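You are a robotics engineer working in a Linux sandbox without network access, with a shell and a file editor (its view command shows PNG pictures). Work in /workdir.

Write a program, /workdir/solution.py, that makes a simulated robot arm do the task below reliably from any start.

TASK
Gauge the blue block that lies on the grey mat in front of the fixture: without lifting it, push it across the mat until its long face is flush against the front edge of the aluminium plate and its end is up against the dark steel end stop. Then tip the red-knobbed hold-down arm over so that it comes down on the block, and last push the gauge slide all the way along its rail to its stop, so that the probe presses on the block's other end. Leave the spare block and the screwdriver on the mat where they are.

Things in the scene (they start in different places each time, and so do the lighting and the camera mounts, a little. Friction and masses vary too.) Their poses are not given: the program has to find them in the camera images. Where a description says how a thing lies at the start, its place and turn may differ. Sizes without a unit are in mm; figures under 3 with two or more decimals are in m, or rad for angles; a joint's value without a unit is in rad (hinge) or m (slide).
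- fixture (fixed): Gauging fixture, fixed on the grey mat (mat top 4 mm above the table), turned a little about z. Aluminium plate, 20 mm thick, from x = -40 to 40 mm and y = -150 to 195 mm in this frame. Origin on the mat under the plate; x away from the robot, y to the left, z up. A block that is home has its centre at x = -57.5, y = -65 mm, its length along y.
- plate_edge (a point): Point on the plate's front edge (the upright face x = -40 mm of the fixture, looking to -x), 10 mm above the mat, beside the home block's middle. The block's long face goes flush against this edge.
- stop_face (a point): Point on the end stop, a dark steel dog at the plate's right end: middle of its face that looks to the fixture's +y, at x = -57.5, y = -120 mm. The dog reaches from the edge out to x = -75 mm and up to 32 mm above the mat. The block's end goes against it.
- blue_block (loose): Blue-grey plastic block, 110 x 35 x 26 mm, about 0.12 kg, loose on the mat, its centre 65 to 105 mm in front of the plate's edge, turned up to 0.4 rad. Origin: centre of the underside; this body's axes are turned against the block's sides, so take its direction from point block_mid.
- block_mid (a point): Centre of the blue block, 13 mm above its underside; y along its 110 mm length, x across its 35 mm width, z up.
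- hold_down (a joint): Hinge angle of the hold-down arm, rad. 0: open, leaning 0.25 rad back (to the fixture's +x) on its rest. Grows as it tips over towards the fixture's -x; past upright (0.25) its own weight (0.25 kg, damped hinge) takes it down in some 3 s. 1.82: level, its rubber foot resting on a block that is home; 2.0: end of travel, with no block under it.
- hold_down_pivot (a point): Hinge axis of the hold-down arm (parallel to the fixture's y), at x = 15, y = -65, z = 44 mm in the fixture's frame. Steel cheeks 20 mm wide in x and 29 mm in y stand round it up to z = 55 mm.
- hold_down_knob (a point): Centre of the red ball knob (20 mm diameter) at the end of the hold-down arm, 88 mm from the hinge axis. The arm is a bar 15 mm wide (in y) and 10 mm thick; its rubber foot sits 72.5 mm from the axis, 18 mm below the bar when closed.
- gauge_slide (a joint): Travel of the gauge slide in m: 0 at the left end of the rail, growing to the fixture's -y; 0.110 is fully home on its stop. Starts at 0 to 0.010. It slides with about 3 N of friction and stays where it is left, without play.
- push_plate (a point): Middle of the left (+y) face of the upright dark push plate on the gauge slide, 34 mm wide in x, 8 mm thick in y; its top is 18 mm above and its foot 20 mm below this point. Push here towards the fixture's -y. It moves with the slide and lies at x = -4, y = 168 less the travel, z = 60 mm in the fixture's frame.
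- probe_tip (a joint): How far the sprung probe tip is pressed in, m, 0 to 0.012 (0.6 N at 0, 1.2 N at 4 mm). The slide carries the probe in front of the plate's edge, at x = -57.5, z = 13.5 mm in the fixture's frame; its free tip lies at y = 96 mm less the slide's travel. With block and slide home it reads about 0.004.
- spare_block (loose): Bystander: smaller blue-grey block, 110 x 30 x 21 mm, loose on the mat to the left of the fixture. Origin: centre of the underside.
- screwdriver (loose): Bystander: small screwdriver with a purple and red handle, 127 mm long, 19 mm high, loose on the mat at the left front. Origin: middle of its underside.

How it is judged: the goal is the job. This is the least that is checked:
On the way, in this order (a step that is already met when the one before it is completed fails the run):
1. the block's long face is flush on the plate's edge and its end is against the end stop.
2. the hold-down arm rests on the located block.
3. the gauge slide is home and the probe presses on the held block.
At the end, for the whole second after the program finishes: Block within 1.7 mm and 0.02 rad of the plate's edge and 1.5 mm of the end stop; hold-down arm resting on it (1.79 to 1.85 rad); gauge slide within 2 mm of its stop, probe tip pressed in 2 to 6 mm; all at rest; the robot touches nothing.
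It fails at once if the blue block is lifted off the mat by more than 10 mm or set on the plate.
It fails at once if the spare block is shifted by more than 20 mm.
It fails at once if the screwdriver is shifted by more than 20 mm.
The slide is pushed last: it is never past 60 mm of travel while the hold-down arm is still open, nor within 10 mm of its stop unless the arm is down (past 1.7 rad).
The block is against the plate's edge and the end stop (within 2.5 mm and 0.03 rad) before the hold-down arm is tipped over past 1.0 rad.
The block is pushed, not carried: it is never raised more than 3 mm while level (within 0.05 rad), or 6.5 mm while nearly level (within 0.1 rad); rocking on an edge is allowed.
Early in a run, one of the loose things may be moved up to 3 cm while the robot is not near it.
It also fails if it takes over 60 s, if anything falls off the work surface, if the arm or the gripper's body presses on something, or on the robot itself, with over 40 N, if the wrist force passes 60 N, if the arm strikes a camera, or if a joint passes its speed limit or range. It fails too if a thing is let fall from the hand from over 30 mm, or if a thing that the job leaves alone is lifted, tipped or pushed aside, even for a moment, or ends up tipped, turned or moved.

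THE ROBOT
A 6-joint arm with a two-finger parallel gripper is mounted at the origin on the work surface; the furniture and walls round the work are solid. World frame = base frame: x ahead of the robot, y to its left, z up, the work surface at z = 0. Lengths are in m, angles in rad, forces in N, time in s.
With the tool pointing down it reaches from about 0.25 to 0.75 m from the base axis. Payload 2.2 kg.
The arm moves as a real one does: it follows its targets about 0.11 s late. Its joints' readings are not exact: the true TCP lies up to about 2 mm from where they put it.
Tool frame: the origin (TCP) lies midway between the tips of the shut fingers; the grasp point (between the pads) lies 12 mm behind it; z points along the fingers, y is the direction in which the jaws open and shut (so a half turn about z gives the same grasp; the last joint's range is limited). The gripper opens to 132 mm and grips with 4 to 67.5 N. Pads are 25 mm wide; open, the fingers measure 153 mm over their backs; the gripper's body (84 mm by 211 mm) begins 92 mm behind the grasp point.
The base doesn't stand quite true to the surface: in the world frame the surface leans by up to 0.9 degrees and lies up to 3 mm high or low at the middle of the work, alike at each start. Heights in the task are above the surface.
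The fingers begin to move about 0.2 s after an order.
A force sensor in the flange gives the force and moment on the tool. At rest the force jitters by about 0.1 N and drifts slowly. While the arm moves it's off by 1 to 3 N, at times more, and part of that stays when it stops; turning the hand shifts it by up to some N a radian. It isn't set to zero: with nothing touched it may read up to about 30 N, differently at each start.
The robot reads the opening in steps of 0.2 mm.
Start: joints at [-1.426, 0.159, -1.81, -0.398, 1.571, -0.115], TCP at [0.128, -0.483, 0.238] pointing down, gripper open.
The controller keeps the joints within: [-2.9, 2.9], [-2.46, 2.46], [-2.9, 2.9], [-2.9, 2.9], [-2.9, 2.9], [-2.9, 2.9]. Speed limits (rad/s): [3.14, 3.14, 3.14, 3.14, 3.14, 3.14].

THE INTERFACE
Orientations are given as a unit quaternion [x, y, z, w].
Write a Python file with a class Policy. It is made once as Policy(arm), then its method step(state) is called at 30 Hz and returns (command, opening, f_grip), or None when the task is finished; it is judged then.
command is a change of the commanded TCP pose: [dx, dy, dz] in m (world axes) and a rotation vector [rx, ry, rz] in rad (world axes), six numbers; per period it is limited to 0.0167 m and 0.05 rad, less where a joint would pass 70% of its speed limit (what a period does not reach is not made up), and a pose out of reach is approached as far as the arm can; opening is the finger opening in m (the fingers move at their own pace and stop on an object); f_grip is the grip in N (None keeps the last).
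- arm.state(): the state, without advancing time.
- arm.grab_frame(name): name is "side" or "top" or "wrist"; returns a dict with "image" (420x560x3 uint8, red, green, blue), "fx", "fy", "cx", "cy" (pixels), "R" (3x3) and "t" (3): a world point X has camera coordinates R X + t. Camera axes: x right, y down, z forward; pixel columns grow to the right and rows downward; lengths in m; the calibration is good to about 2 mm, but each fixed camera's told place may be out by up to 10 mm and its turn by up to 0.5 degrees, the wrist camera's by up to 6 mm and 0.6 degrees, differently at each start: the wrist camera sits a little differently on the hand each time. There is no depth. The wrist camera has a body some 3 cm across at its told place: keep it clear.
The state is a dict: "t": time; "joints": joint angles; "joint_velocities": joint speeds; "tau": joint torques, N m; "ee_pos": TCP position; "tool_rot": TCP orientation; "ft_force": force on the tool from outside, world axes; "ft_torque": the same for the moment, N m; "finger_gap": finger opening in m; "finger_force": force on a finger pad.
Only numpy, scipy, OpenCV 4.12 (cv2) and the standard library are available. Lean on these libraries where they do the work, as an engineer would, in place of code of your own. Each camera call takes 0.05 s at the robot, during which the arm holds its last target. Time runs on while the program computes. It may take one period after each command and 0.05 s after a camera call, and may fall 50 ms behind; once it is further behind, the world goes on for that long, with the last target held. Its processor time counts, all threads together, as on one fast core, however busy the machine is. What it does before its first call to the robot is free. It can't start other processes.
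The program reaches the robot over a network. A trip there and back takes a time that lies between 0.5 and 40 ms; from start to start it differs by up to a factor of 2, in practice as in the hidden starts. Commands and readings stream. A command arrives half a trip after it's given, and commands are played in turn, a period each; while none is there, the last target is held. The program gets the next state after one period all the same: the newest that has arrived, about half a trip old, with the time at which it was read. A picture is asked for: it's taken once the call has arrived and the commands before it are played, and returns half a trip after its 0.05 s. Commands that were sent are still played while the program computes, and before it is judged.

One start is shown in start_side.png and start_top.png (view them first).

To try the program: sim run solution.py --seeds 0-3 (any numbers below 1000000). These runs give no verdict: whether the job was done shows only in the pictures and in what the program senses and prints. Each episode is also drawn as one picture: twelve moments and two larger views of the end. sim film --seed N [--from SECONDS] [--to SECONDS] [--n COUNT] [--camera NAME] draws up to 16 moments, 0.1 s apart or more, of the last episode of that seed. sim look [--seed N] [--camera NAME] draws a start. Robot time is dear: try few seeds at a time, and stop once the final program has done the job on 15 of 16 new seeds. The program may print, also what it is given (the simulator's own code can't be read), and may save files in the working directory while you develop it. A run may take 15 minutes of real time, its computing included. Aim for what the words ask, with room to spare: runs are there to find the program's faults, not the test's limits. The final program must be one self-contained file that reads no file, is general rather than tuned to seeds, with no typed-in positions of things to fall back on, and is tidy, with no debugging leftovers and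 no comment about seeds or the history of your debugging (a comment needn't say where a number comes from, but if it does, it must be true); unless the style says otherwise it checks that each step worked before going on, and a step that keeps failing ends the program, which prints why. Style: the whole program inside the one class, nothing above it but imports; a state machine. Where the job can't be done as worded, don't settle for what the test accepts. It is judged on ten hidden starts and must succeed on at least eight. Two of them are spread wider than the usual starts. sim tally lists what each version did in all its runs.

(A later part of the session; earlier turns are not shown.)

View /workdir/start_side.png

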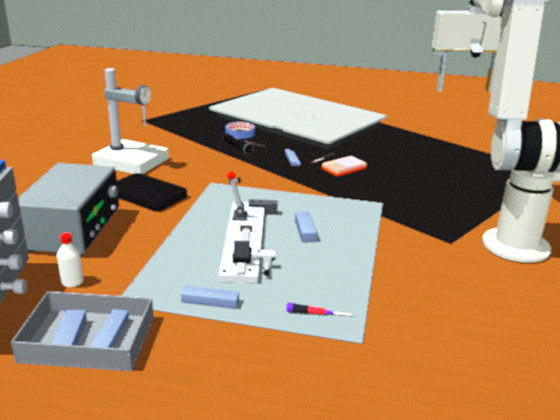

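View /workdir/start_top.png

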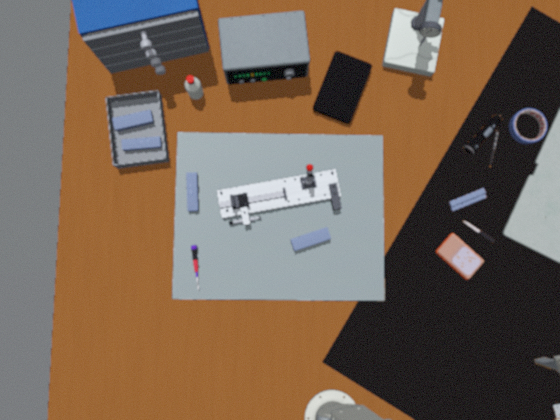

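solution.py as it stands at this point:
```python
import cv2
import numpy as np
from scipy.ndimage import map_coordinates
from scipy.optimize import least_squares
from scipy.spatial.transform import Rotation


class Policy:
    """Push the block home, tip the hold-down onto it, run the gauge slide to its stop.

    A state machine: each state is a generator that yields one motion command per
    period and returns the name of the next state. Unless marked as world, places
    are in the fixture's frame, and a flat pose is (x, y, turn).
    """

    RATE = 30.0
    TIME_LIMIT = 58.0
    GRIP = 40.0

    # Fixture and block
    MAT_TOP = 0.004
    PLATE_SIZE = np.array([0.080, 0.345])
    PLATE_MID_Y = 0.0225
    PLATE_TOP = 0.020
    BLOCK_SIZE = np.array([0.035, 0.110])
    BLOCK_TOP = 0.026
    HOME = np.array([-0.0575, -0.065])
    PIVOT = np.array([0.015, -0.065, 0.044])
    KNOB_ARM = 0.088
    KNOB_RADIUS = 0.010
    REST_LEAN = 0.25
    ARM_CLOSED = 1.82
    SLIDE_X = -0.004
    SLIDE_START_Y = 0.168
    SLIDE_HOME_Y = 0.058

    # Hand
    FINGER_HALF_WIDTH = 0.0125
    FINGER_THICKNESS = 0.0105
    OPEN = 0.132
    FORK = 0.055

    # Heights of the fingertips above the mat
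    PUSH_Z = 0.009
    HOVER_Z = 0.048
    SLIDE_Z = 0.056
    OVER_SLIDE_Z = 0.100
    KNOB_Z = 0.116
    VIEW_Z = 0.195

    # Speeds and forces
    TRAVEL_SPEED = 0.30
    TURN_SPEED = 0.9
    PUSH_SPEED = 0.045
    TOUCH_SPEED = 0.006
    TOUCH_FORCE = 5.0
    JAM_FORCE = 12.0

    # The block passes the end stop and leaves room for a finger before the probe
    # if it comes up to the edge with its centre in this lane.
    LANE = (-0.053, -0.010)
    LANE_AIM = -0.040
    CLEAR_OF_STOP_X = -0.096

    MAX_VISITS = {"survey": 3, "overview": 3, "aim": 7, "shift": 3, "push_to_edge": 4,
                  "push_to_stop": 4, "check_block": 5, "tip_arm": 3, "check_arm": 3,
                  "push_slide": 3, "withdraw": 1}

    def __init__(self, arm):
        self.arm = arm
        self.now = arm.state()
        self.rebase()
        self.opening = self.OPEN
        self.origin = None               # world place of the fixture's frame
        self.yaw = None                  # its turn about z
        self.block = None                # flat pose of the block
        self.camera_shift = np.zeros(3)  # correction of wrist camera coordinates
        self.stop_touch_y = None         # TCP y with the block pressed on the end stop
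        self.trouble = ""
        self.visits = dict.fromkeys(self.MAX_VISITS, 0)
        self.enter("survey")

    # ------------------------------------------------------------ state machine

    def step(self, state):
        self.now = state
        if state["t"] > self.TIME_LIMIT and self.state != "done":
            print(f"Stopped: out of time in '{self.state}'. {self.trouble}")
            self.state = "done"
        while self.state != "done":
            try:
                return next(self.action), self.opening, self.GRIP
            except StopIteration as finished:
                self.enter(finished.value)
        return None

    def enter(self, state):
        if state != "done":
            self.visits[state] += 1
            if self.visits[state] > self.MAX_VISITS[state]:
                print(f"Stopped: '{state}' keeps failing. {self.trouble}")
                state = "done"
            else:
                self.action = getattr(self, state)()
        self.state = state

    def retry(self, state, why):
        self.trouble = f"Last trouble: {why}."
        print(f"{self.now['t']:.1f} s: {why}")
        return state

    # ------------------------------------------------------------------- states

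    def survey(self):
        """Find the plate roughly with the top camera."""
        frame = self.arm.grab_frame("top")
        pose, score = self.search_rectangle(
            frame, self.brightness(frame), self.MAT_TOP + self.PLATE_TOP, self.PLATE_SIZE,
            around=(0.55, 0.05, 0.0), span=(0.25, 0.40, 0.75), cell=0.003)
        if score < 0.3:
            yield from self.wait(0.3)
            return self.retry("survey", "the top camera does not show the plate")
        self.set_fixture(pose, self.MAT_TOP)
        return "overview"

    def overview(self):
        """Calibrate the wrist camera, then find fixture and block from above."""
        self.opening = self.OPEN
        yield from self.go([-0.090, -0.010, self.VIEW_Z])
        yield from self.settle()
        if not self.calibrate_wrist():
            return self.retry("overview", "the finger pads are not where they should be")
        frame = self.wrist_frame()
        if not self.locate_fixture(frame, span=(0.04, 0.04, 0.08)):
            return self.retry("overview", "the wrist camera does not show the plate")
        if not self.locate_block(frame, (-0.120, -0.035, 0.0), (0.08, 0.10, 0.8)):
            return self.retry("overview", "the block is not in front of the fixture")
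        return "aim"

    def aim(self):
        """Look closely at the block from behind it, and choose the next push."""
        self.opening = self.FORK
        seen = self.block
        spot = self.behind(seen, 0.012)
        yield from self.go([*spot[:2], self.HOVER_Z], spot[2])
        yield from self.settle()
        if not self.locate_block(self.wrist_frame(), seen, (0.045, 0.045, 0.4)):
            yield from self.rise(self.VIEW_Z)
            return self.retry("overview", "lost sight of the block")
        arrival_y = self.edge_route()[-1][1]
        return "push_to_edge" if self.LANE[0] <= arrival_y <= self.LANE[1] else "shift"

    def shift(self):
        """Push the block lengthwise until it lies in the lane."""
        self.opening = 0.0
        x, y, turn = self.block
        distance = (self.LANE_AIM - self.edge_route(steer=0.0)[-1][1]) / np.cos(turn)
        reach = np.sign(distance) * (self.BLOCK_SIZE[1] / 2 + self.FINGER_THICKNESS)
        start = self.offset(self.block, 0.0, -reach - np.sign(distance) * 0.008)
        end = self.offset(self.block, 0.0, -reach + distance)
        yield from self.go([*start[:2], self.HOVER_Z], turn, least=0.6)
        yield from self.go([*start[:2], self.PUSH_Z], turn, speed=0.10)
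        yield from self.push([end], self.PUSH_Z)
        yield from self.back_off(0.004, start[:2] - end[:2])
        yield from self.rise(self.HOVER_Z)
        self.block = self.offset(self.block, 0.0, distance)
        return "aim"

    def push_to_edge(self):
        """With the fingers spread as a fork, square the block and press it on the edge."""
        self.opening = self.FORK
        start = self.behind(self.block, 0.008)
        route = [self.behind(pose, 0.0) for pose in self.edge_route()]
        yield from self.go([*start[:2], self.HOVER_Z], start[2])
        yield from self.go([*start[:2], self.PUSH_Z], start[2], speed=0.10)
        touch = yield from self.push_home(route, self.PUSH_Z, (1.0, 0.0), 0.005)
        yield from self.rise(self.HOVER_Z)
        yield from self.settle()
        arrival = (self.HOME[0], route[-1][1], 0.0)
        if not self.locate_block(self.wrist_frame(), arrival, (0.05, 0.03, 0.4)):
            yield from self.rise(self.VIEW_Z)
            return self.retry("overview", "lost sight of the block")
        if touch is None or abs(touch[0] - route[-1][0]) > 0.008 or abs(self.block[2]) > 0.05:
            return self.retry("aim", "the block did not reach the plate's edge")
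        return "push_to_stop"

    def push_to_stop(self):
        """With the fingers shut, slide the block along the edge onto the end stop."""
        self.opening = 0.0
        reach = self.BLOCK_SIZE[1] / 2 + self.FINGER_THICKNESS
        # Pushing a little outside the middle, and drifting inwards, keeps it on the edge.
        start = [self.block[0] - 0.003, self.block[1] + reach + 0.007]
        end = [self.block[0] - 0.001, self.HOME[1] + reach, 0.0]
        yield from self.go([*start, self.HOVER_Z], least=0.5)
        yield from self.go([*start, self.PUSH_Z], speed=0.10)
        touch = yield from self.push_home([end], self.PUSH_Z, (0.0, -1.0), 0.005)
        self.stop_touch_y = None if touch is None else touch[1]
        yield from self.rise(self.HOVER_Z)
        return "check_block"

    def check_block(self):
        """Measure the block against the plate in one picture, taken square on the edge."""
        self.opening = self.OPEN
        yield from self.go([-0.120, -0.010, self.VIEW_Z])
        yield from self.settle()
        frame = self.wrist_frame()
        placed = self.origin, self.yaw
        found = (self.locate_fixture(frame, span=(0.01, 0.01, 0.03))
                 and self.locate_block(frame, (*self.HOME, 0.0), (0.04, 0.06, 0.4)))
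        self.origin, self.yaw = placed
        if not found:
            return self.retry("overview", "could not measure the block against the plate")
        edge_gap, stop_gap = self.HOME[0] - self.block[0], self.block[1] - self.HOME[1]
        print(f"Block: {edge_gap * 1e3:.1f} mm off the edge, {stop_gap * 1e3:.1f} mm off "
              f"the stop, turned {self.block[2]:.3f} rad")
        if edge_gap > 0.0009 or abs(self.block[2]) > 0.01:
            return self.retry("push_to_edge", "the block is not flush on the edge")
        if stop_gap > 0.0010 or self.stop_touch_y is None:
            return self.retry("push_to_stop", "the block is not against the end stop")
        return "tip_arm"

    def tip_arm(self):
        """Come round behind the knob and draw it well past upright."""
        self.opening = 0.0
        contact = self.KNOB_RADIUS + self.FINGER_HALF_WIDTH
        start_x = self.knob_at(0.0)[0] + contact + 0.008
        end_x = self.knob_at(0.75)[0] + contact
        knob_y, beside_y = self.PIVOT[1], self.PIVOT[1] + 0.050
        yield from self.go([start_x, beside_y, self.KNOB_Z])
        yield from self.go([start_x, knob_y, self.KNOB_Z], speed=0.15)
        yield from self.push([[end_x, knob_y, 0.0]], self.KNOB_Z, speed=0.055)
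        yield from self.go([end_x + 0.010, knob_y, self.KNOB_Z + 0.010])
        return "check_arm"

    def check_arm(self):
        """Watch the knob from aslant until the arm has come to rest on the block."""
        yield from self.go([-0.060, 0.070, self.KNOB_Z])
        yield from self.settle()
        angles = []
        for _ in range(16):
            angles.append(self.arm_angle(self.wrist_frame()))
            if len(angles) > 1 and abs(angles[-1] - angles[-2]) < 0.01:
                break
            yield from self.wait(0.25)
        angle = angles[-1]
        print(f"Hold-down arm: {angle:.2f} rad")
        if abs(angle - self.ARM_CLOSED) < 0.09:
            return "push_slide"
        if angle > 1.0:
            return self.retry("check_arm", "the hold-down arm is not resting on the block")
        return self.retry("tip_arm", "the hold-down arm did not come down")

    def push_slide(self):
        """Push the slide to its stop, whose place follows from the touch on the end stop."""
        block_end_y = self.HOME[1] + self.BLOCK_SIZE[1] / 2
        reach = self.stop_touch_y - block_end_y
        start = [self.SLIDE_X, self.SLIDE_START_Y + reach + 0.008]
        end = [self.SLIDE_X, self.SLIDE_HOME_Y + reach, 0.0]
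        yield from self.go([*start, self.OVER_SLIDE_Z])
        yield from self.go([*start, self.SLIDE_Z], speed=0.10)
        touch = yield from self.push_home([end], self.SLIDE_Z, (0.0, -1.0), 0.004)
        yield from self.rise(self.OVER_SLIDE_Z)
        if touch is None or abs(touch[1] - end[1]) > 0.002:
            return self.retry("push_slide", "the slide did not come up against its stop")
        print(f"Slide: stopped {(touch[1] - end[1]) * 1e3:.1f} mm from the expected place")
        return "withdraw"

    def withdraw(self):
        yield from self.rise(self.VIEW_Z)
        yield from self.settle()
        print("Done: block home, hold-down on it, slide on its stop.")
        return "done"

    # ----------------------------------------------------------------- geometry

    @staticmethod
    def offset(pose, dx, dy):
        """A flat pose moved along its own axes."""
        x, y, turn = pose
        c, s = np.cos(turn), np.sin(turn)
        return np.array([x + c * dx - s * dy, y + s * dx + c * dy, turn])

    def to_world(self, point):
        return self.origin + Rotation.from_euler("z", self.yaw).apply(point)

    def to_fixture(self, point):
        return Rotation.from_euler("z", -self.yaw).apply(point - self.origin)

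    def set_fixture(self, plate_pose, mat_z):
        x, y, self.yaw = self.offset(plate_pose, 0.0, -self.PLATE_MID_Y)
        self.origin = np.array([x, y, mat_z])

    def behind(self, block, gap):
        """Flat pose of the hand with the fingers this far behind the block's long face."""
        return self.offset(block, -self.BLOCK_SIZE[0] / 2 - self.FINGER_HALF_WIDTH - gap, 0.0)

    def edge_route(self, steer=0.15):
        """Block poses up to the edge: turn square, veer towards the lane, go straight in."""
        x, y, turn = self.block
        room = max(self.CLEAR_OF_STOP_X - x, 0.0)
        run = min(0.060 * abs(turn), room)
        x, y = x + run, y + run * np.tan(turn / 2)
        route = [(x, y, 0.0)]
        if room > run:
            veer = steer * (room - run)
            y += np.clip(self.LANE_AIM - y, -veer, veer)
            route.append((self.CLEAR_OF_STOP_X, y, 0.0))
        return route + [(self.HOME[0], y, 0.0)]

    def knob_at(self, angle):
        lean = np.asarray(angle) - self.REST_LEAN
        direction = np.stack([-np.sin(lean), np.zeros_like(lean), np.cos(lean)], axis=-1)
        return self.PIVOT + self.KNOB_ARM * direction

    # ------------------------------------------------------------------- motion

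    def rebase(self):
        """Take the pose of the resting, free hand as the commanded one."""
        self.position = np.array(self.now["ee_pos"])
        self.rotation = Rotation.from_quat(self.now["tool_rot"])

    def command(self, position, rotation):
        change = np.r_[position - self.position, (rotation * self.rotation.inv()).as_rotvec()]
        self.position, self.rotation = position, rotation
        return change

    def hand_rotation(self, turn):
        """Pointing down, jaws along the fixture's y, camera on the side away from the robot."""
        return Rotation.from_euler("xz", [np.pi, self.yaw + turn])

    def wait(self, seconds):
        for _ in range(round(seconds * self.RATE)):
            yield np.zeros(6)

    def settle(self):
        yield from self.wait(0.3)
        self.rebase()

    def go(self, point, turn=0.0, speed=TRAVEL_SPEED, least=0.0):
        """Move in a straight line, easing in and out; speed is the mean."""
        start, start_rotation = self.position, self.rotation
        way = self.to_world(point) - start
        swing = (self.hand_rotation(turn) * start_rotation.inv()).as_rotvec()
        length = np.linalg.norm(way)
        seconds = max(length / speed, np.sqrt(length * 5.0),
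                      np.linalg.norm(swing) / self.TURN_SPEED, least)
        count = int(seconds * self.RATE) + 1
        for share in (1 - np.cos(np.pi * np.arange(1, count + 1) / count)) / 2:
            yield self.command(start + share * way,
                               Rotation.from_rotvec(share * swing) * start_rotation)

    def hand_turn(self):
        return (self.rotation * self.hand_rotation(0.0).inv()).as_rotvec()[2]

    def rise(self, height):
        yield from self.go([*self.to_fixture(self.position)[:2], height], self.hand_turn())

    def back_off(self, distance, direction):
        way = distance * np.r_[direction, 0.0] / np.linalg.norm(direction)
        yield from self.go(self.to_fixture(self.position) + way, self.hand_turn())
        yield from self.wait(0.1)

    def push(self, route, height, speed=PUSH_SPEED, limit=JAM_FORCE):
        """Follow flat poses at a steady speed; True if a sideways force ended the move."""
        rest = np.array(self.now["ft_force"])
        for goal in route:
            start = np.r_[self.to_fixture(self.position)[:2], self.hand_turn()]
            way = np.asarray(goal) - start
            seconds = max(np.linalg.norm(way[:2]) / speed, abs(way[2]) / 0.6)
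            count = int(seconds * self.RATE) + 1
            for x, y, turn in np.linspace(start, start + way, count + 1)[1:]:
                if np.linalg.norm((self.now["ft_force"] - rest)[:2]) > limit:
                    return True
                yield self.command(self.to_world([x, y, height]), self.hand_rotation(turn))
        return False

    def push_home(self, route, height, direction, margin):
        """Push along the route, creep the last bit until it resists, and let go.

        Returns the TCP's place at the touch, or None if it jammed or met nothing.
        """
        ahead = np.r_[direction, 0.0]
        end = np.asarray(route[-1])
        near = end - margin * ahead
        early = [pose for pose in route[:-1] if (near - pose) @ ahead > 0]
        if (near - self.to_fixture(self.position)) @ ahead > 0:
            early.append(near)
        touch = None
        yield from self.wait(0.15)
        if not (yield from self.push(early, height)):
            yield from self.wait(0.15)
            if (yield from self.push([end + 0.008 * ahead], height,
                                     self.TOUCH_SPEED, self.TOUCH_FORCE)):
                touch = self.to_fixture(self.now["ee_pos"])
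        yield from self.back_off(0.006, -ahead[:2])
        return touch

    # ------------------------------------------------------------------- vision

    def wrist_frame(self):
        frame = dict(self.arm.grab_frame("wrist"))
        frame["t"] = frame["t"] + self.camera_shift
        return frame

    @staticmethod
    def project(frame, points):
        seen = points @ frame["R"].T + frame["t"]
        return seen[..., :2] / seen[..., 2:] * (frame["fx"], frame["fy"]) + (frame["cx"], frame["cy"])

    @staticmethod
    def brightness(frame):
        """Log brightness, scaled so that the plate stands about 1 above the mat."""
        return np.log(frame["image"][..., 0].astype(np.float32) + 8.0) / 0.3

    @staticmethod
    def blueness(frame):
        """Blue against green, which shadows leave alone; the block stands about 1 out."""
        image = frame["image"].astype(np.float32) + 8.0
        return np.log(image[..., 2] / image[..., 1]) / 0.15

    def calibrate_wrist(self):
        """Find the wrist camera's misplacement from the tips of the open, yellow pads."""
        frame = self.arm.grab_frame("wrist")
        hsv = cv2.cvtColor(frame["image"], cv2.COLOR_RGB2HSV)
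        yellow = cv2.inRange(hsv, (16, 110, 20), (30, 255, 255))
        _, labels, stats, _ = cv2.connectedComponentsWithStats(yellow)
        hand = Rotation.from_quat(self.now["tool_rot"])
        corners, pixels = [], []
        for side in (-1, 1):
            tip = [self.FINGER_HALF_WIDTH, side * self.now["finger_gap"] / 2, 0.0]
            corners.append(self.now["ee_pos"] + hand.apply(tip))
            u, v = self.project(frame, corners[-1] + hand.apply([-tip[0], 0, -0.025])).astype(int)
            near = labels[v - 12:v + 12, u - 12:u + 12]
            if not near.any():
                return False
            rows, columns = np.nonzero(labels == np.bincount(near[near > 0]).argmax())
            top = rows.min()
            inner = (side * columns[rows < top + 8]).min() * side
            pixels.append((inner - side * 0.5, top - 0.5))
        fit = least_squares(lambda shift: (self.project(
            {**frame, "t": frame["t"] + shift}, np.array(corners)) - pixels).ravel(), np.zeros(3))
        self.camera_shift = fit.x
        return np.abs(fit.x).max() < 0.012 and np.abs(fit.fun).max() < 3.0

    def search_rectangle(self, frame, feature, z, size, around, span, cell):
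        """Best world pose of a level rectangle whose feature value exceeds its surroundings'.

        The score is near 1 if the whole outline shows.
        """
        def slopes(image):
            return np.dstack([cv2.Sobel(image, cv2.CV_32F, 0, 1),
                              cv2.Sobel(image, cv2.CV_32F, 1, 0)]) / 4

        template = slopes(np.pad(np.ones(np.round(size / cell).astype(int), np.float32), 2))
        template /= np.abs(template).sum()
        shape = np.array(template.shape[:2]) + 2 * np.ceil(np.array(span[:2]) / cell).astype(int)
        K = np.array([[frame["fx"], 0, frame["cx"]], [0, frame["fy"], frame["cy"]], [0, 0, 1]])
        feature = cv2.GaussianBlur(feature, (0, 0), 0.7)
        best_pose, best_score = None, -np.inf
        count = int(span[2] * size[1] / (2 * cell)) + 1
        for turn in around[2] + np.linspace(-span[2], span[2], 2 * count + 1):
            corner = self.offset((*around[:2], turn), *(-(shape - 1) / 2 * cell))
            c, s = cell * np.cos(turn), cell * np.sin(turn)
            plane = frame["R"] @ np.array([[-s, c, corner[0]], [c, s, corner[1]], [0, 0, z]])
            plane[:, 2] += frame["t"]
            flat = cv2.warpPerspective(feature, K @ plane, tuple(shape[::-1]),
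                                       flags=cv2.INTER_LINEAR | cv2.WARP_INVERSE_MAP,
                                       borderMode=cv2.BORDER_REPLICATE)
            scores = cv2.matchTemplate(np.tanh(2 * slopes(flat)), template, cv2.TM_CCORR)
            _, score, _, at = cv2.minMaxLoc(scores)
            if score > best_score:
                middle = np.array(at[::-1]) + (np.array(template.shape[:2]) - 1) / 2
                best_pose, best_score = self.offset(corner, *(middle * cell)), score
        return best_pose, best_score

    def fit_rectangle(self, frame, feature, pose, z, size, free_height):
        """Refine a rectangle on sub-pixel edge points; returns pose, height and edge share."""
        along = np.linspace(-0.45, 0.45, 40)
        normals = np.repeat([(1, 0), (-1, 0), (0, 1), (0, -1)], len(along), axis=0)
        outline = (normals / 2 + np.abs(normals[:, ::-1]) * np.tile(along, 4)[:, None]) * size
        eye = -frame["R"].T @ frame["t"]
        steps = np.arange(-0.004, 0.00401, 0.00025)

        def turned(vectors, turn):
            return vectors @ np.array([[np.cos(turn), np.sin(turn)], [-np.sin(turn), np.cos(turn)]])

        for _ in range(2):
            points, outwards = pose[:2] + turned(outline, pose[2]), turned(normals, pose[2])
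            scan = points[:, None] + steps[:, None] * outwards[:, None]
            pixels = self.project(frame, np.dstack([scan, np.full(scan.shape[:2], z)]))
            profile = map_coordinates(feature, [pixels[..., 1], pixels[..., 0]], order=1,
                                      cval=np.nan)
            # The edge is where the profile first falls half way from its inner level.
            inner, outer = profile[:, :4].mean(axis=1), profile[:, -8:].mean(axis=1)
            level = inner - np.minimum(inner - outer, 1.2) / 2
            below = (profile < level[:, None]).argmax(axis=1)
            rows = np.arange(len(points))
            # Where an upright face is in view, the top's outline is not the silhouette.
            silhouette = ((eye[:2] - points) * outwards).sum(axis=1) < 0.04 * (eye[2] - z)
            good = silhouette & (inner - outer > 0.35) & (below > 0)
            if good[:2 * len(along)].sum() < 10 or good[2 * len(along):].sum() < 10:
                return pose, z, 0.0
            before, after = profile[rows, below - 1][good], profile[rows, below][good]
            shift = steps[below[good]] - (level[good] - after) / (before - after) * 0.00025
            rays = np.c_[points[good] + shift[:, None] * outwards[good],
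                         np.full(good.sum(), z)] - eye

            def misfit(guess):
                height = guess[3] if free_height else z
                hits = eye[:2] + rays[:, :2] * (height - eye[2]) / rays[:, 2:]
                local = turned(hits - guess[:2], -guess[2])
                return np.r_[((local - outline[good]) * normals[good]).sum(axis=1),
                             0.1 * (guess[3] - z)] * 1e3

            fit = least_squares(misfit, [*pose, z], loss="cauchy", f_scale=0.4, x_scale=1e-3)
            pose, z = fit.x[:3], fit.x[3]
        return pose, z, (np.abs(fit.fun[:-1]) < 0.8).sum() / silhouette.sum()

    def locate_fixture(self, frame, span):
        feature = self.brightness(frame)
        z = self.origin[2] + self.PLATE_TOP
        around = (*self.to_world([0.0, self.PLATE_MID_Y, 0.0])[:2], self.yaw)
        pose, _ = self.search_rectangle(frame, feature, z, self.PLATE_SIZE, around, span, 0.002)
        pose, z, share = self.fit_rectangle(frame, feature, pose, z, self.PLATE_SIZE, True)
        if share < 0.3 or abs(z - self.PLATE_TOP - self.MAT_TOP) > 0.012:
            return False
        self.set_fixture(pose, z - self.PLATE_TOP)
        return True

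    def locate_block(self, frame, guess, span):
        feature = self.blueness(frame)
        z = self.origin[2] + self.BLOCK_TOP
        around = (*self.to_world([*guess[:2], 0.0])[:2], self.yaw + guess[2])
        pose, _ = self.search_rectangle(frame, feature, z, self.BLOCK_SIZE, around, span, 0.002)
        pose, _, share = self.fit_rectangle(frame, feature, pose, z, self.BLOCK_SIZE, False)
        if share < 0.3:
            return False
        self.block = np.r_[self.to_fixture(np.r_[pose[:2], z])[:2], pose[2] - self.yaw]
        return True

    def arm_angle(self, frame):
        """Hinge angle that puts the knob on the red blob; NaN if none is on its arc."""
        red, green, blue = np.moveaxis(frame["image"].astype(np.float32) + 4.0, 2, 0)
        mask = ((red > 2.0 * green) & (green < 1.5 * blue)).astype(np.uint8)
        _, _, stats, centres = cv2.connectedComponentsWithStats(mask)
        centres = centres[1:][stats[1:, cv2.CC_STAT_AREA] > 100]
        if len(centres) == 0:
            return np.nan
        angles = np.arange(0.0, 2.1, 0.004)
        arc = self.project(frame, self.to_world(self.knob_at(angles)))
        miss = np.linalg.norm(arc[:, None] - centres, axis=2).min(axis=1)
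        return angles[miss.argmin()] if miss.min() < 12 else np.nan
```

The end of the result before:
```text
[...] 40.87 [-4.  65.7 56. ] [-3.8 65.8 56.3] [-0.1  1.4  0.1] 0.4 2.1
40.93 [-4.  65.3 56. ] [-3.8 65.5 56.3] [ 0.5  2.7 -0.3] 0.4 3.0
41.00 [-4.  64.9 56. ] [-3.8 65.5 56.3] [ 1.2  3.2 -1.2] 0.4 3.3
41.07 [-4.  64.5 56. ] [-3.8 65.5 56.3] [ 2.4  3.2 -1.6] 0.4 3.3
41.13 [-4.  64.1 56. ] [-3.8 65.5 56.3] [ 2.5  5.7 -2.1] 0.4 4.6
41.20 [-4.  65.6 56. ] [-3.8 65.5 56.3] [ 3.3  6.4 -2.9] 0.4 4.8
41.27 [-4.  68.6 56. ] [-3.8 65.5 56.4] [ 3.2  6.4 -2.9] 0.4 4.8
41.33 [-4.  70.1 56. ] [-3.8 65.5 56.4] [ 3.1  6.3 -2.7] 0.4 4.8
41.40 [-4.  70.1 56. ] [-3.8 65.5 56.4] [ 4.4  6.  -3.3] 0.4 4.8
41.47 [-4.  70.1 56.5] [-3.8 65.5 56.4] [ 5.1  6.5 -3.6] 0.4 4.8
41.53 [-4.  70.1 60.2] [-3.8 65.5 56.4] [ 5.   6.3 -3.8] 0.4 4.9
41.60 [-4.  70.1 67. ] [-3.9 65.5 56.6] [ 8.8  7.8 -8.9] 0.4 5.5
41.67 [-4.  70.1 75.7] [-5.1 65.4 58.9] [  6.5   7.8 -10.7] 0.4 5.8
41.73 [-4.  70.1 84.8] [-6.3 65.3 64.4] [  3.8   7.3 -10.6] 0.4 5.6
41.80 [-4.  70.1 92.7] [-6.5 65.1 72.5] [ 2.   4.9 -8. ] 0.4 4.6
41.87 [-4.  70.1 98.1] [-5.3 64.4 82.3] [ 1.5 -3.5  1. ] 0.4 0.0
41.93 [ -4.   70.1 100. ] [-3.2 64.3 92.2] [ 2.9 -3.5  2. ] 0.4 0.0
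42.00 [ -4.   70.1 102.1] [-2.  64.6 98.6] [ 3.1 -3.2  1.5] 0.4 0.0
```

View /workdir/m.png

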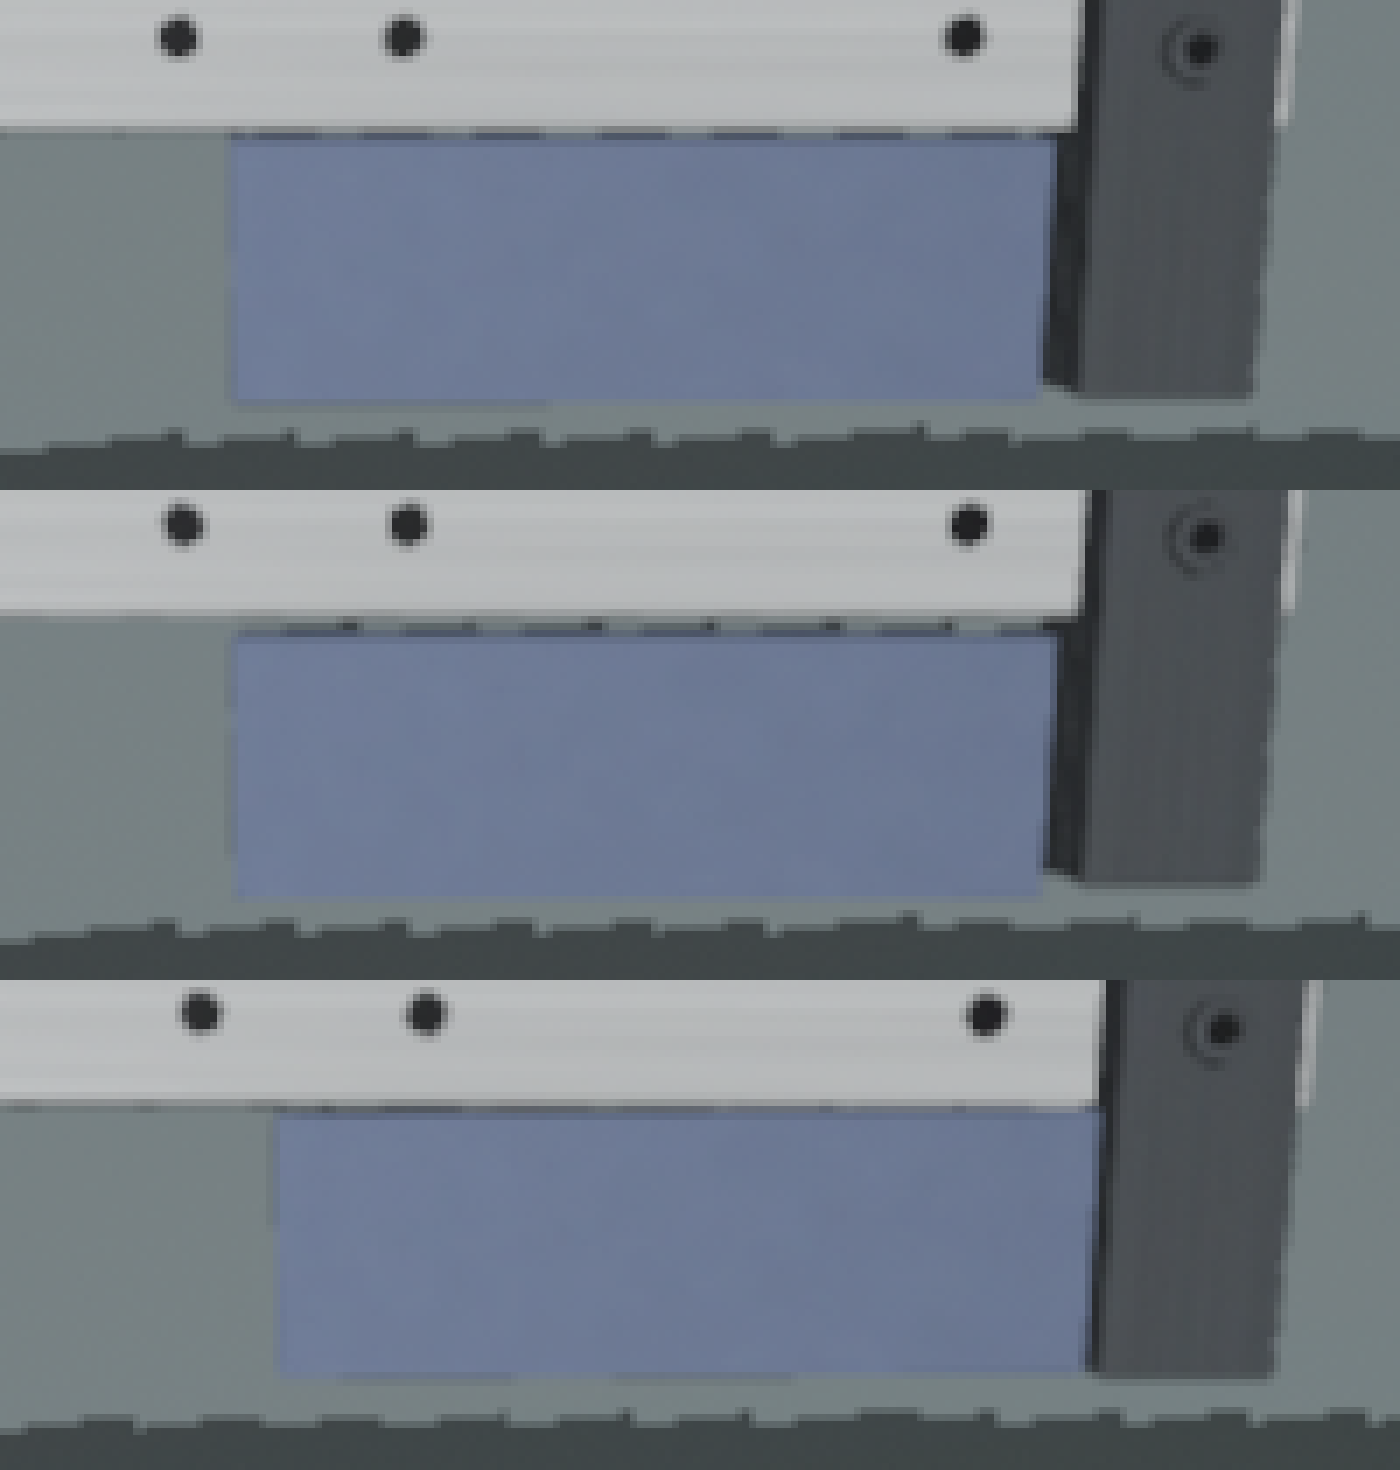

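```bash
cd /workdir; cat > ed.py <<'E'
s=open('solution.py').read()
def rep(a,b):
    global s
    assert s.count(a)==1,(s.count(a),a); s=s.replace(a,b)
def between(a,b,new):
    global s
    i=s.index(a); j=s.index(b,i); s=s[:i]+new+s[j:]
rep("PUSH_Z = 0.009","PUSH_Z = 0.011")
rep("LANE = (-0.053, -0.010)","LANE = (-0.053, -0.014)")
rep("    FORK = 0.055\n","    FORK = 0.055\n    STANDOFF = 0.011\n")
rep("    PIVOT = np","    STOP_NOSE_X = -0.075\n    STOP_FACE_Y = -0.120\n    PROBE_TIP_Y = 0.086\n    PIVOT = np")
between("    MAX_VISITS","    def __init__",'''    MAX_VISITS = {"survey": 3, "overview": 4, "aim": 7, "square": 2, "shift": 3,
                  "push_to_edge": 4, "push_to_stop": 4, "check_block": 5, "tip_arm": 3,
                  "check_arm": 3, "push_slide": 3, "withdraw": 1}

''')
between("        arrival_y = self.edge_route()","    def push_to_edge",'''        arrival_y = self.edge_route()[-1][1]
        past_stop = self.block[0] > self.CLEAR_OF_STOP_X + 0.010 and abs(self.block[2]) < 0.1
        if arrival_y <= self.LANE[1] and (past_stop or arrival_y >= self.LANE[0]):
            return "push_to_edge"
        if self.shift_plan() is not None:
            return "shift"
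        return self.retry("square", "there is no room for a finger at the block's end")

    def square(self):
        """Turn the block parallel to the edge, which swings its leading end clear."""
        yield from self.land(self.behind(self.block, self.STANDOFF), self.PUSH_Z)
        squared = self.block * (1, 1, 0)
        yield from self.push([self.behind(self.block, 0.0), self.behind(squared, 0.0)],
                             self.PUSH_Z, speed=0.02, turn_speed=0.3)
        yield from self.let_go((1.0, 0.0))
        yield from self.rise(self.HOVER_Z)
        self.block = squared
        return "aim"

    def shift(self):
        """Push the block lengthwise until it lies in the lane."""
        self.opening = 0.0
        start, end, distance = self.shift_plan()
        yield from self.land(start, self.PUSH_Z)
        yield from self.push([end], self.PUSH_Z)
        yield from self.let_go((end - start)[:2])
        yield from self.rise(self.HOVER_Z)
        self.block = self.offset(self.block, 0.0, distance)
        return "aim"

''')
between("        start = self.behind(self.block, 0.008)","        touch = yield",'''        route = [self.behind(pose, 0.0) for pose in (self.block, *self.edge_route())]
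        yield from self.land(self.behind(self.block, self.STANDOFF), self.PUSH_Z)
''')
rep('''            return self.retry("aim", "the block did not reach the plate's edge")
''','''            return self.retry("aim", "the block did not reach the plate's edge")
        if self.block[1] > self.LANE[1] + 0.008:
            return self.retry("aim", "the block came up too near the probe")
''')
between("        start = [self.block[0] - 0.003","        touch = yield",'''        start = [self.block[0] - 0.003, self.block[1] + reach + self.STANDOFF, 0.0]
        end = [self.block[0] - 0.001, self.HOME[1] + reach, 0.0]
        yield from self.land(start, self.PUSH_Z)
''')
between('''        """Measure the block against the plate''',"        edge_gap, stop_gap",'''        """Measure the block against the plate in one picture from right above the corner."""
        self.opening = self.OPEN
        yield from self.go([-0.120, -0.060 - 0.010 * self.visits["check_block"], self.VIEW_Z])
        yield from self.settle()
        frame = self.wrist_frame()
        placed = self.origin, self.yaw
        found = (self.locate_fixture(frame, (0.008, 0.008, 0.02), free_height=False)
                 and self.locate_block(frame, (*self.HOME, 0.0), (0.04, 0.06, 0.4)))
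        self.origin, self.yaw = placed
        if not found:
            return self.retry("check_block", "could not measure the block against the plate")
''')
rep("self.locate_fixture(frame, span=(0.04, 0.04, 0.08))","self.locate_fixture(frame, (0.04, 0.04, 0.08), free_height=True)")
rep("def locate_fixture(self, frame, span):","def locate_fixture(self, frame, span, free_height):")
rep("self.PLATE_SIZE, True)","self.PLATE_SIZE, free_height)")
rep("good[2 * len(along):].sum() < 10","good[2 * len(along):].sum() < 6")
rep("self.ARM_CLOSED) < 0.09","self.ARM_CLOSED) < 0.12")
rep("contact + 0.008","contact + self.STANDOFF")
between("        start = [self.SLIDE_X","        touch = yield",'''        start = [self.SLIDE_X, self.SLIDE_START_Y + reach + self.STANDOFF, 0.0]
        end = [self.SLIDE_X, self.SLIDE_HOME_Y + reach, 0.0]
        yield from self.land(start, self.SLIDE_Z, self.OVER_SLIDE_Z)
''')
rep("    def knob_at(",'''    def shift_plan(self):
        """Hand's start and end and the block's travel; None if no finger fits at its end."""
        distance = (self.LANE_AIM - self.edge_route(steer=0.0)[-1][1]) / np.cos(self.block[2])
        sense = np.sign(distance)
        contact = -sense * (self.BLOCK_SIZE[1] / 2 + self.FINGER_THICKNESS)
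        for aside in (0.0, -0.004, -0.008):
            start = self.offset(self.block, aside, contact - sense * self.STANDOFF)
            x, y, _ = np.transpose([self.offset(start, self.FINGER_HALF_WIDTH, dy)
                                    for dy in (-self.FINGER_THICKNESS, self.FINGER_THICKNESS)])
            limit = -self.PLATE_SIZE[0] / 2
            if y.min() < self.STOP_FACE_Y + 0.006 or y.max() > self.PROBE_TIP_Y - 0.006:
                limit = self.STOP_NOSE_X if sense > 0 else self.HOME[0] - 0.006
            if x.max() < limit - 0.006:
                return start, self.offset(self.block, aside, contact + distance), distance
        return None

    def knob_at(''')
rep('''        yield from self.wait(0.3)
        self.rebase()
''','''        yield from self.wait(0.3)
        if np.linalg.norm(self.now["ee_pos"] - self.position) > 0.008:
            self.rebase()
''')
rep("speed=TRAVEL_SPEED, least=0.0)","speed=TRAVEL_SPEED)")
rep('''np.sqrt(length * 5.0),
                      np.linalg.norm(swing) / self.TURN_SPEED, least)''','''np.sqrt(length * 5.0),
                      np.linalg.norm(swing) / self.TURN_SPEED)''')
between("    def back_off","    def push_home",'''    def land(self, pose, height, hover=HOVER_Z):
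        """Come over a flat pose, let the fingers finish moving, and go straight down."""
        yield from self.go([*pose[:2], hover], pose[2])
        for _ in range(round(self.RATE)):
            if abs(self.now["finger_gap"] - self.opening) < 0.003:
                break
            yield np.zeros(6)
        yield from self.go([*pose[:2], height], pose[2], speed=0.08)
        yield from self.wait(0.15)

    def let_go(self, pushed):
        """Back away until the hand has really moved: the joints stick when they reverse."""
        away = self.to_world(-np.r_[pushed, 0.0] / np.linalg.norm(pushed)) - self.origin
        start = np.array(self.now["ee_pos"])
        for _ in range(round(self.RATE)):
            if (self.now["ee_pos"] - start) @ away > 0.002:
                break
            yield self.command(self.position + away * 0.03 / self.RATE, self.rotation)
        yield from self.wait(0.1)

    def push(self, route, height, speed=PUSH_SPEED, turn_speed=0.6, limit=JAM_FORCE):
        """Follow flat poses at a steady speed; True if a force against the move ended it."""
        rest = np.array(self.now["ft_force"])
        for goal in route:
            start = np.r_[self.to_fixture(self.position)[:2], self.hand_turn()]
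            way = np.asarray(goal) - start
            length = np.linalg.norm(way[:2])
            ahead = self.to_world(np.r_[way[:2], 0.0] / (length + 1e-9)) - self.origin
            count = int(max(length / speed, abs(way[2]) / turn_speed) * self.RATE) + 1
            for x, y, turn in np.linspace(start, start + way, count + 1)[1:]:
                if (rest - self.now["ft_force"]) @ ahead > limit:
                    return True
                yield self.command(self.to_world([x, y, height]), self.hand_rotation(turn))
        return False

''')
rep('''        touch = None
        yield from self.wait(0.15)
''','''        touch = None
''')
rep('''[end + 0.008 * ahead], height,
                                     self.TOUCH_SPEED, self.TOUCH_FORCE)''','''[end + 0.012 * ahead], height,
                                     speed=self.TOUCH_SPEED, limit=self.TOUCH_FORCE)''')
rep("self.back_off(0.006, -ahead[:2])","self.let_go(direction)")
open('solution.py','w').write(s)
E
python ed.py; cat solution.py devtail.py > dev.py; sim run dev.py --seeds 0-3
```

```text
seed 0: ran (30.37 s, 0.54 s of it while the program computed)
  peaks (forces smoothed over 0.04 s; joint_speed as a share of its limit): {'wrist_N': 10.46, 'joint_speed': 0.37}
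  printed:
    0.0 survey F None None B None
    tag 8721
    0.0 overview F [0.6613 0.0714 0.004 ] -0.1193 B None
         cal True [ 0.001   0.0055 -0.0015]
         fit [ 0.6616  0.0975 -0.1077] 0.0207 0.68
         fit [0.5447 0.066  0.0821] 0.0267 1.00
    3.2 aim F [0.6592 0.0752 0.0007] -0.1077 B [-0.1128 -0.0214  0.1897]
         fit [0.5445 0.0653 0.0818] 0.0267 0.97
    4.7 push_to_edge F [0.6592 0.0752 0.0007] -0.1077 B [-0.1129 -0.0221  0.1894]
         touch [-0.0889 -0.0223  0.0118] expected [-0.0875 -0.0219  0.    ] peak 9.5
         fit [ 0.5997  0.061  -0.1038] 0.0267 1.00
    8.9 push_to_stop F [0.6592 0.0752 0.0007] -0.1077 B [-0.0576 -0.0205  0.0039]
         touch [-0.0585 -0.0024  0.012 ] expected [-0.0586  0.0005  0.    ] peak 6.7
    14.0 check_block F [0.6592 0.0752 0.0007] -0.1077 B [-0.0576 -0.0205  0.0039]
         fit [ 0.6617  0.0972 -0.1041] 0.0207 0.49
         fit [ 0.5948  0.0157 -0.105 ] 0.0267 1.00
    Block: 0.6 mm off the edge, -0.5 mm off the stop, turned -0.001 rad
    15.2 tip_arm F [0.6592 0.0752 0.0007] -0.1077 B [-0.0581 -0.0655 -0.0009]
    18.5 check_arm F [0.6592 0.0752 0.0007] -0.1077 B [-0.0581 -0.0655 -0.0009]
    Hold-down arm: 1.78 rad
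    21.6 push_slide F [0.6592 0.0752 0.0007] -0.1077 B [-0.0581 -0.0655 -0.0009]
         touch [-0.0039  0.0655  0.057 ] expected [-0.004   0.0656  0.    ] peak 10.9
    Slide: stopped -0.1 mm from the expected place
    28.1 withdraw F [0.6592 0.0752 0.0007] -0.1077 B [-0.0581 -0.0655 -0.0009]
    Done: block home, hold-down on it, slide on its stop.
    29.1 done F [0.6592 0.0752 0.0007] -0.1077 B [-0.0581 -0.0655 -0.0009]
seed 1: ran (30.43 s, 0.54 s of it while the program computed)
  peaks (forces smoothed over 0.04 s; joint_speed as a share of its limit): {'wrist_N': 11.46, 'joint_speed': 0.37}
  printed:
    0.0 survey F None None B None
    tag 2530
    0.0 overview F [0.6177 0.0643 0.004 ] 0.2727 B None
         cal True [-0.0043  0.0045 -0.0006]
         fit [0.6222 0.076  0.287 ] 0.0207 0.61
         fit [ 0.5099 -0.016   0.214 ] 0.0267 1.00
    3.0 aim F [0.6285 0.0544 0.0007] 0.287 B [-0.1337 -0.0339 -0.073 ]
         fit [ 0.51   -0.0159  0.214 ] 0.0267 1.00
    4.5 push_to_edge F [0.6285 0.0544 0.0007] 0.287 B [-0.1336 -0.0339 -0.073 ]
         touch [-0.0899 -0.0395  0.0118] expected [-0.0875 -0.039   0.    ] peak 12.3
         fit [0.5827 0.0032 0.2852] 0.0267 1.00
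    9.1 push_to_stop F [0.6285 0.0544 0.0007] 0.287 B [-0.0585 -0.0361 -0.0018]
         touch [-0.0595 -0.0008  0.0118] expected [-0.0595  0.0005  0.    ] peak 6.5
    13.6 check_block F [0.6285 0.0544 0.0007] 0.287 B [-0.0585 -0.0361 -0.0018]
         fit [0.6218 0.0757 0.2856] 0.0207 0.46
         fit [ 0.5908 -0.025   0.2853] 0.0267 1.00
    Block: 0.6 mm off the edge, -0.4 mm off the stop, turned -0.000 rad
    14.8 tip_arm F [0.6285 0.0544 0.0007] 0.287 B [-0.0581 -0.0654 -0.0003]
    18.1 check_arm F [0.6285 0.0544 0.0007] 0.287 B [-0.0581 -0.0654 -0.0003]
    Hold-down arm: 1.76 rad
    21.6 push_slide F [0.6285 0.0544 0.0007] 0.287 B [-0.0581 -0.0654 -0.0003]
         touch [-0.0037  0.0668  0.0572] expected [-0.004   0.0672  0.    ] peak 11.6
    Slide: stopped -0.4 mm from the expected place
    28.1 withdraw F [0.6285 0.0544 0.0007] 0.287 B [-0.0581 -0.0654 -0.0003]
    Done: block home, hold-down on it, slide on its stop.
    29.1 done F [0.6285 0.0544 0.0007] 0.287 B [-0.0581 -0.0654 -0.0003]
seed 2: ran (29.6 s, 0.5 s of it while the program computed)
  peaks (forces smoothed over 0.04 s; joint_speed as a share of its limit): {'wrist_N': 10.77, 'joint_speed': 0.39}
  printed:
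    0.0 survey F None None B None
    tag 651
    0.0 overview F [0.5773 0.0522 0.004 ] -0.0852 B None
         cal True [0.0011 0.0055 0.0011]
         fit [ 0.5735  0.0718 -0.0807] 0.0203 0.61
         fit [ 0.4483  0.0342 -0.4386] 0.0263 0.77
    2.9 aim F [0.5716 0.0494 0.0003] -0.0807 B [-0.1217 -0.0251 -0.3579]
         fit [ 0.4483  0.0339 -0.4397] 0.0263 0.67
    4.4 push_to_edge F [0.5716 0.0494 0.0003] -0.0807 B [-0.1217 -0.0254 -0.359 ]
         touch [-0.0889 -0.0303  0.0118] expected [-0.0875 -0.0299  0.    ] peak 11.8
         fit [ 0.5113  0.0227 -0.0837] 0.0263 0.67
    8.9 push_to_stop F [0.5716 0.0494 0.0003] -0.0807 B [-0.058  -0.0314 -0.003 ]
         touch [-0.0591  0.0007  0.0119] expected [-0.059   0.0005  0.    ] peak 7.2
    13.3 check_block F [0.5716 0.0494 0.0003] -0.0807 B [-0.058  -0.0314 -0.003 ]
         fit [ 0.5739  0.0716 -0.0789] 0.0203 0.44
         fit [ 0.5091 -0.0109 -0.0835] 0.0263 0.81
    Block: 0.6 mm off the edge, 0.1 mm off the stop, turned -0.005 rad
    14.5 tip_arm F [0.5716 0.0494 0.0003] -0.0807 B [-0.0581 -0.0649 -0.0046]
    17.8 check_arm F [0.5716 0.0494 0.0003] -0.0807 B [-0.0581 -0.0649 -0.0046]
    Hold-down arm: 1.79 rad
    21.0 push_slide F [0.5716 0.0494 0.0003] -0.0807 B [-0.0581 -0.0649 -0.0046]
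         touch [-0.0039  0.0689  0.0569] expected [-0.004   0.0687  0.    ] peak 11.5
    Slide: stopped 0.2 mm from the expected place
    27.3 withdraw F [0.5716 0.0494 0.0003] -0.0807 B [-0.0581 -0.0649 -0.0046]
    Done: block home, hold-down on it, slide on its stop.
    28.3 done F [0.5716 0.0494 0.0003] -0.0807 B [-0.0581 -0.0649 -0.0046]
seed 3: ran (30.88 s, 0.57 s of it while the program computed)
  peaks (forces smoothed over 0.04 s; joint_speed as a share of its limit): {'wrist_N': 11.19, 'joint_speed': 0.42}
  printed:
    0.0 survey F None None B None
    tag 7932
    0.0 overview F [0.5549 0.1249 0.004 ] 0.1364 B None
         cal True [-0.0005  0.0023 -0.0032]
         fit [0.5536 0.1602 0.1267] 0.0218 0.63
         fit [ 0.425   0.0851 -0.1864] 0.0278 0.00
    3.1 s: the block is not in front of the fixture
    3.1 overview F [0.5565 0.1379 0.0018] 0.1267 B None
         cal True [-0.0005  0.0023 -0.0032]
         fit [0.5534 0.1602 0.1262] 0.0217 0.52
         fit [ 0.4203  0.0858 -0.1421] 0.0277 1.00
    3.8 aim F [0.5562 0.1378 0.0017] 0.1262 B [-0.1414 -0.0345 -0.2682]
         fit [ 0.4208  0.0852 -0.1417] 0.0277 0.99
    5.2 push_to_edge F [0.5562 0.1378 0.0017] 0.1262 B [-0.141  -0.0352 -0.2679]
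         touch [-0.0885 -0.0405  0.0118] expected [-0.0875 -0.04    0.    ] peak 12.3
         fit [0.5047 0.0903 0.1304] 0.0277 1.00
    10.2 push_to_stop F [0.5562 0.1378 0.0017] 0.1262 B [-0.0571 -0.0407  0.0042]
         touch [-0.0582 -0.0015  0.0119] expected [-0.0581  0.0005  0.    ] peak 5.9
    14.6 check_block F [0.5562 0.1378 0.0017] 0.1262 B [-0.0571 -0.0407  0.0042]
         fit [0.5535 0.1598 0.1256] 0.0217 0.42
         fit [0.5077 0.065  0.1286] 0.0277 0.99
    Block: -0.2 mm off the edge, -0.9 mm off the stop, turned 0.003 rad
    15.9 tip_arm F [0.5562 0.1378 0.0017] 0.1262 B [-0.0573 -0.0659  0.0031]
    19.2 check_arm F [0.5562 0.1378 0.0017] 0.1262 B [-0.0573 -0.0659  0.0031]
    Hold-down arm: 1.79 rad
    22.3 push_slide F [0.5562 0.1378 0.0017] 0.1262 B [-0.0573 -0.0659  0.0031]
         touch [-0.004   0.0665  0.057 ] expected [-0.004   0.0665  0.    ] peak 11.1
    Slide: stopped 0.0 mm from the expected place
    28.6 withdraw F [0.5562 0.1378 0.0017] 0.1262 B [-0.0573 -0.0659  0.0031]
    Done: block home, hold-down on it, slide on its stop.
    29.6 done F [0.5562 0.1378 0.0017] 0.1262 B [-0.0573 -0.0659  0.0031]
seed 0 drawn, picture: /workdir/pics/film_12_0.png
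seed 1 drawn, picture: /workdir/pics/film_12_1.png
seed 2 drawn, picture: /workdir/pics/film_12_2.png
seed 3 drawn, picture: /workdir/pics/film_12_3.png
4 run
```

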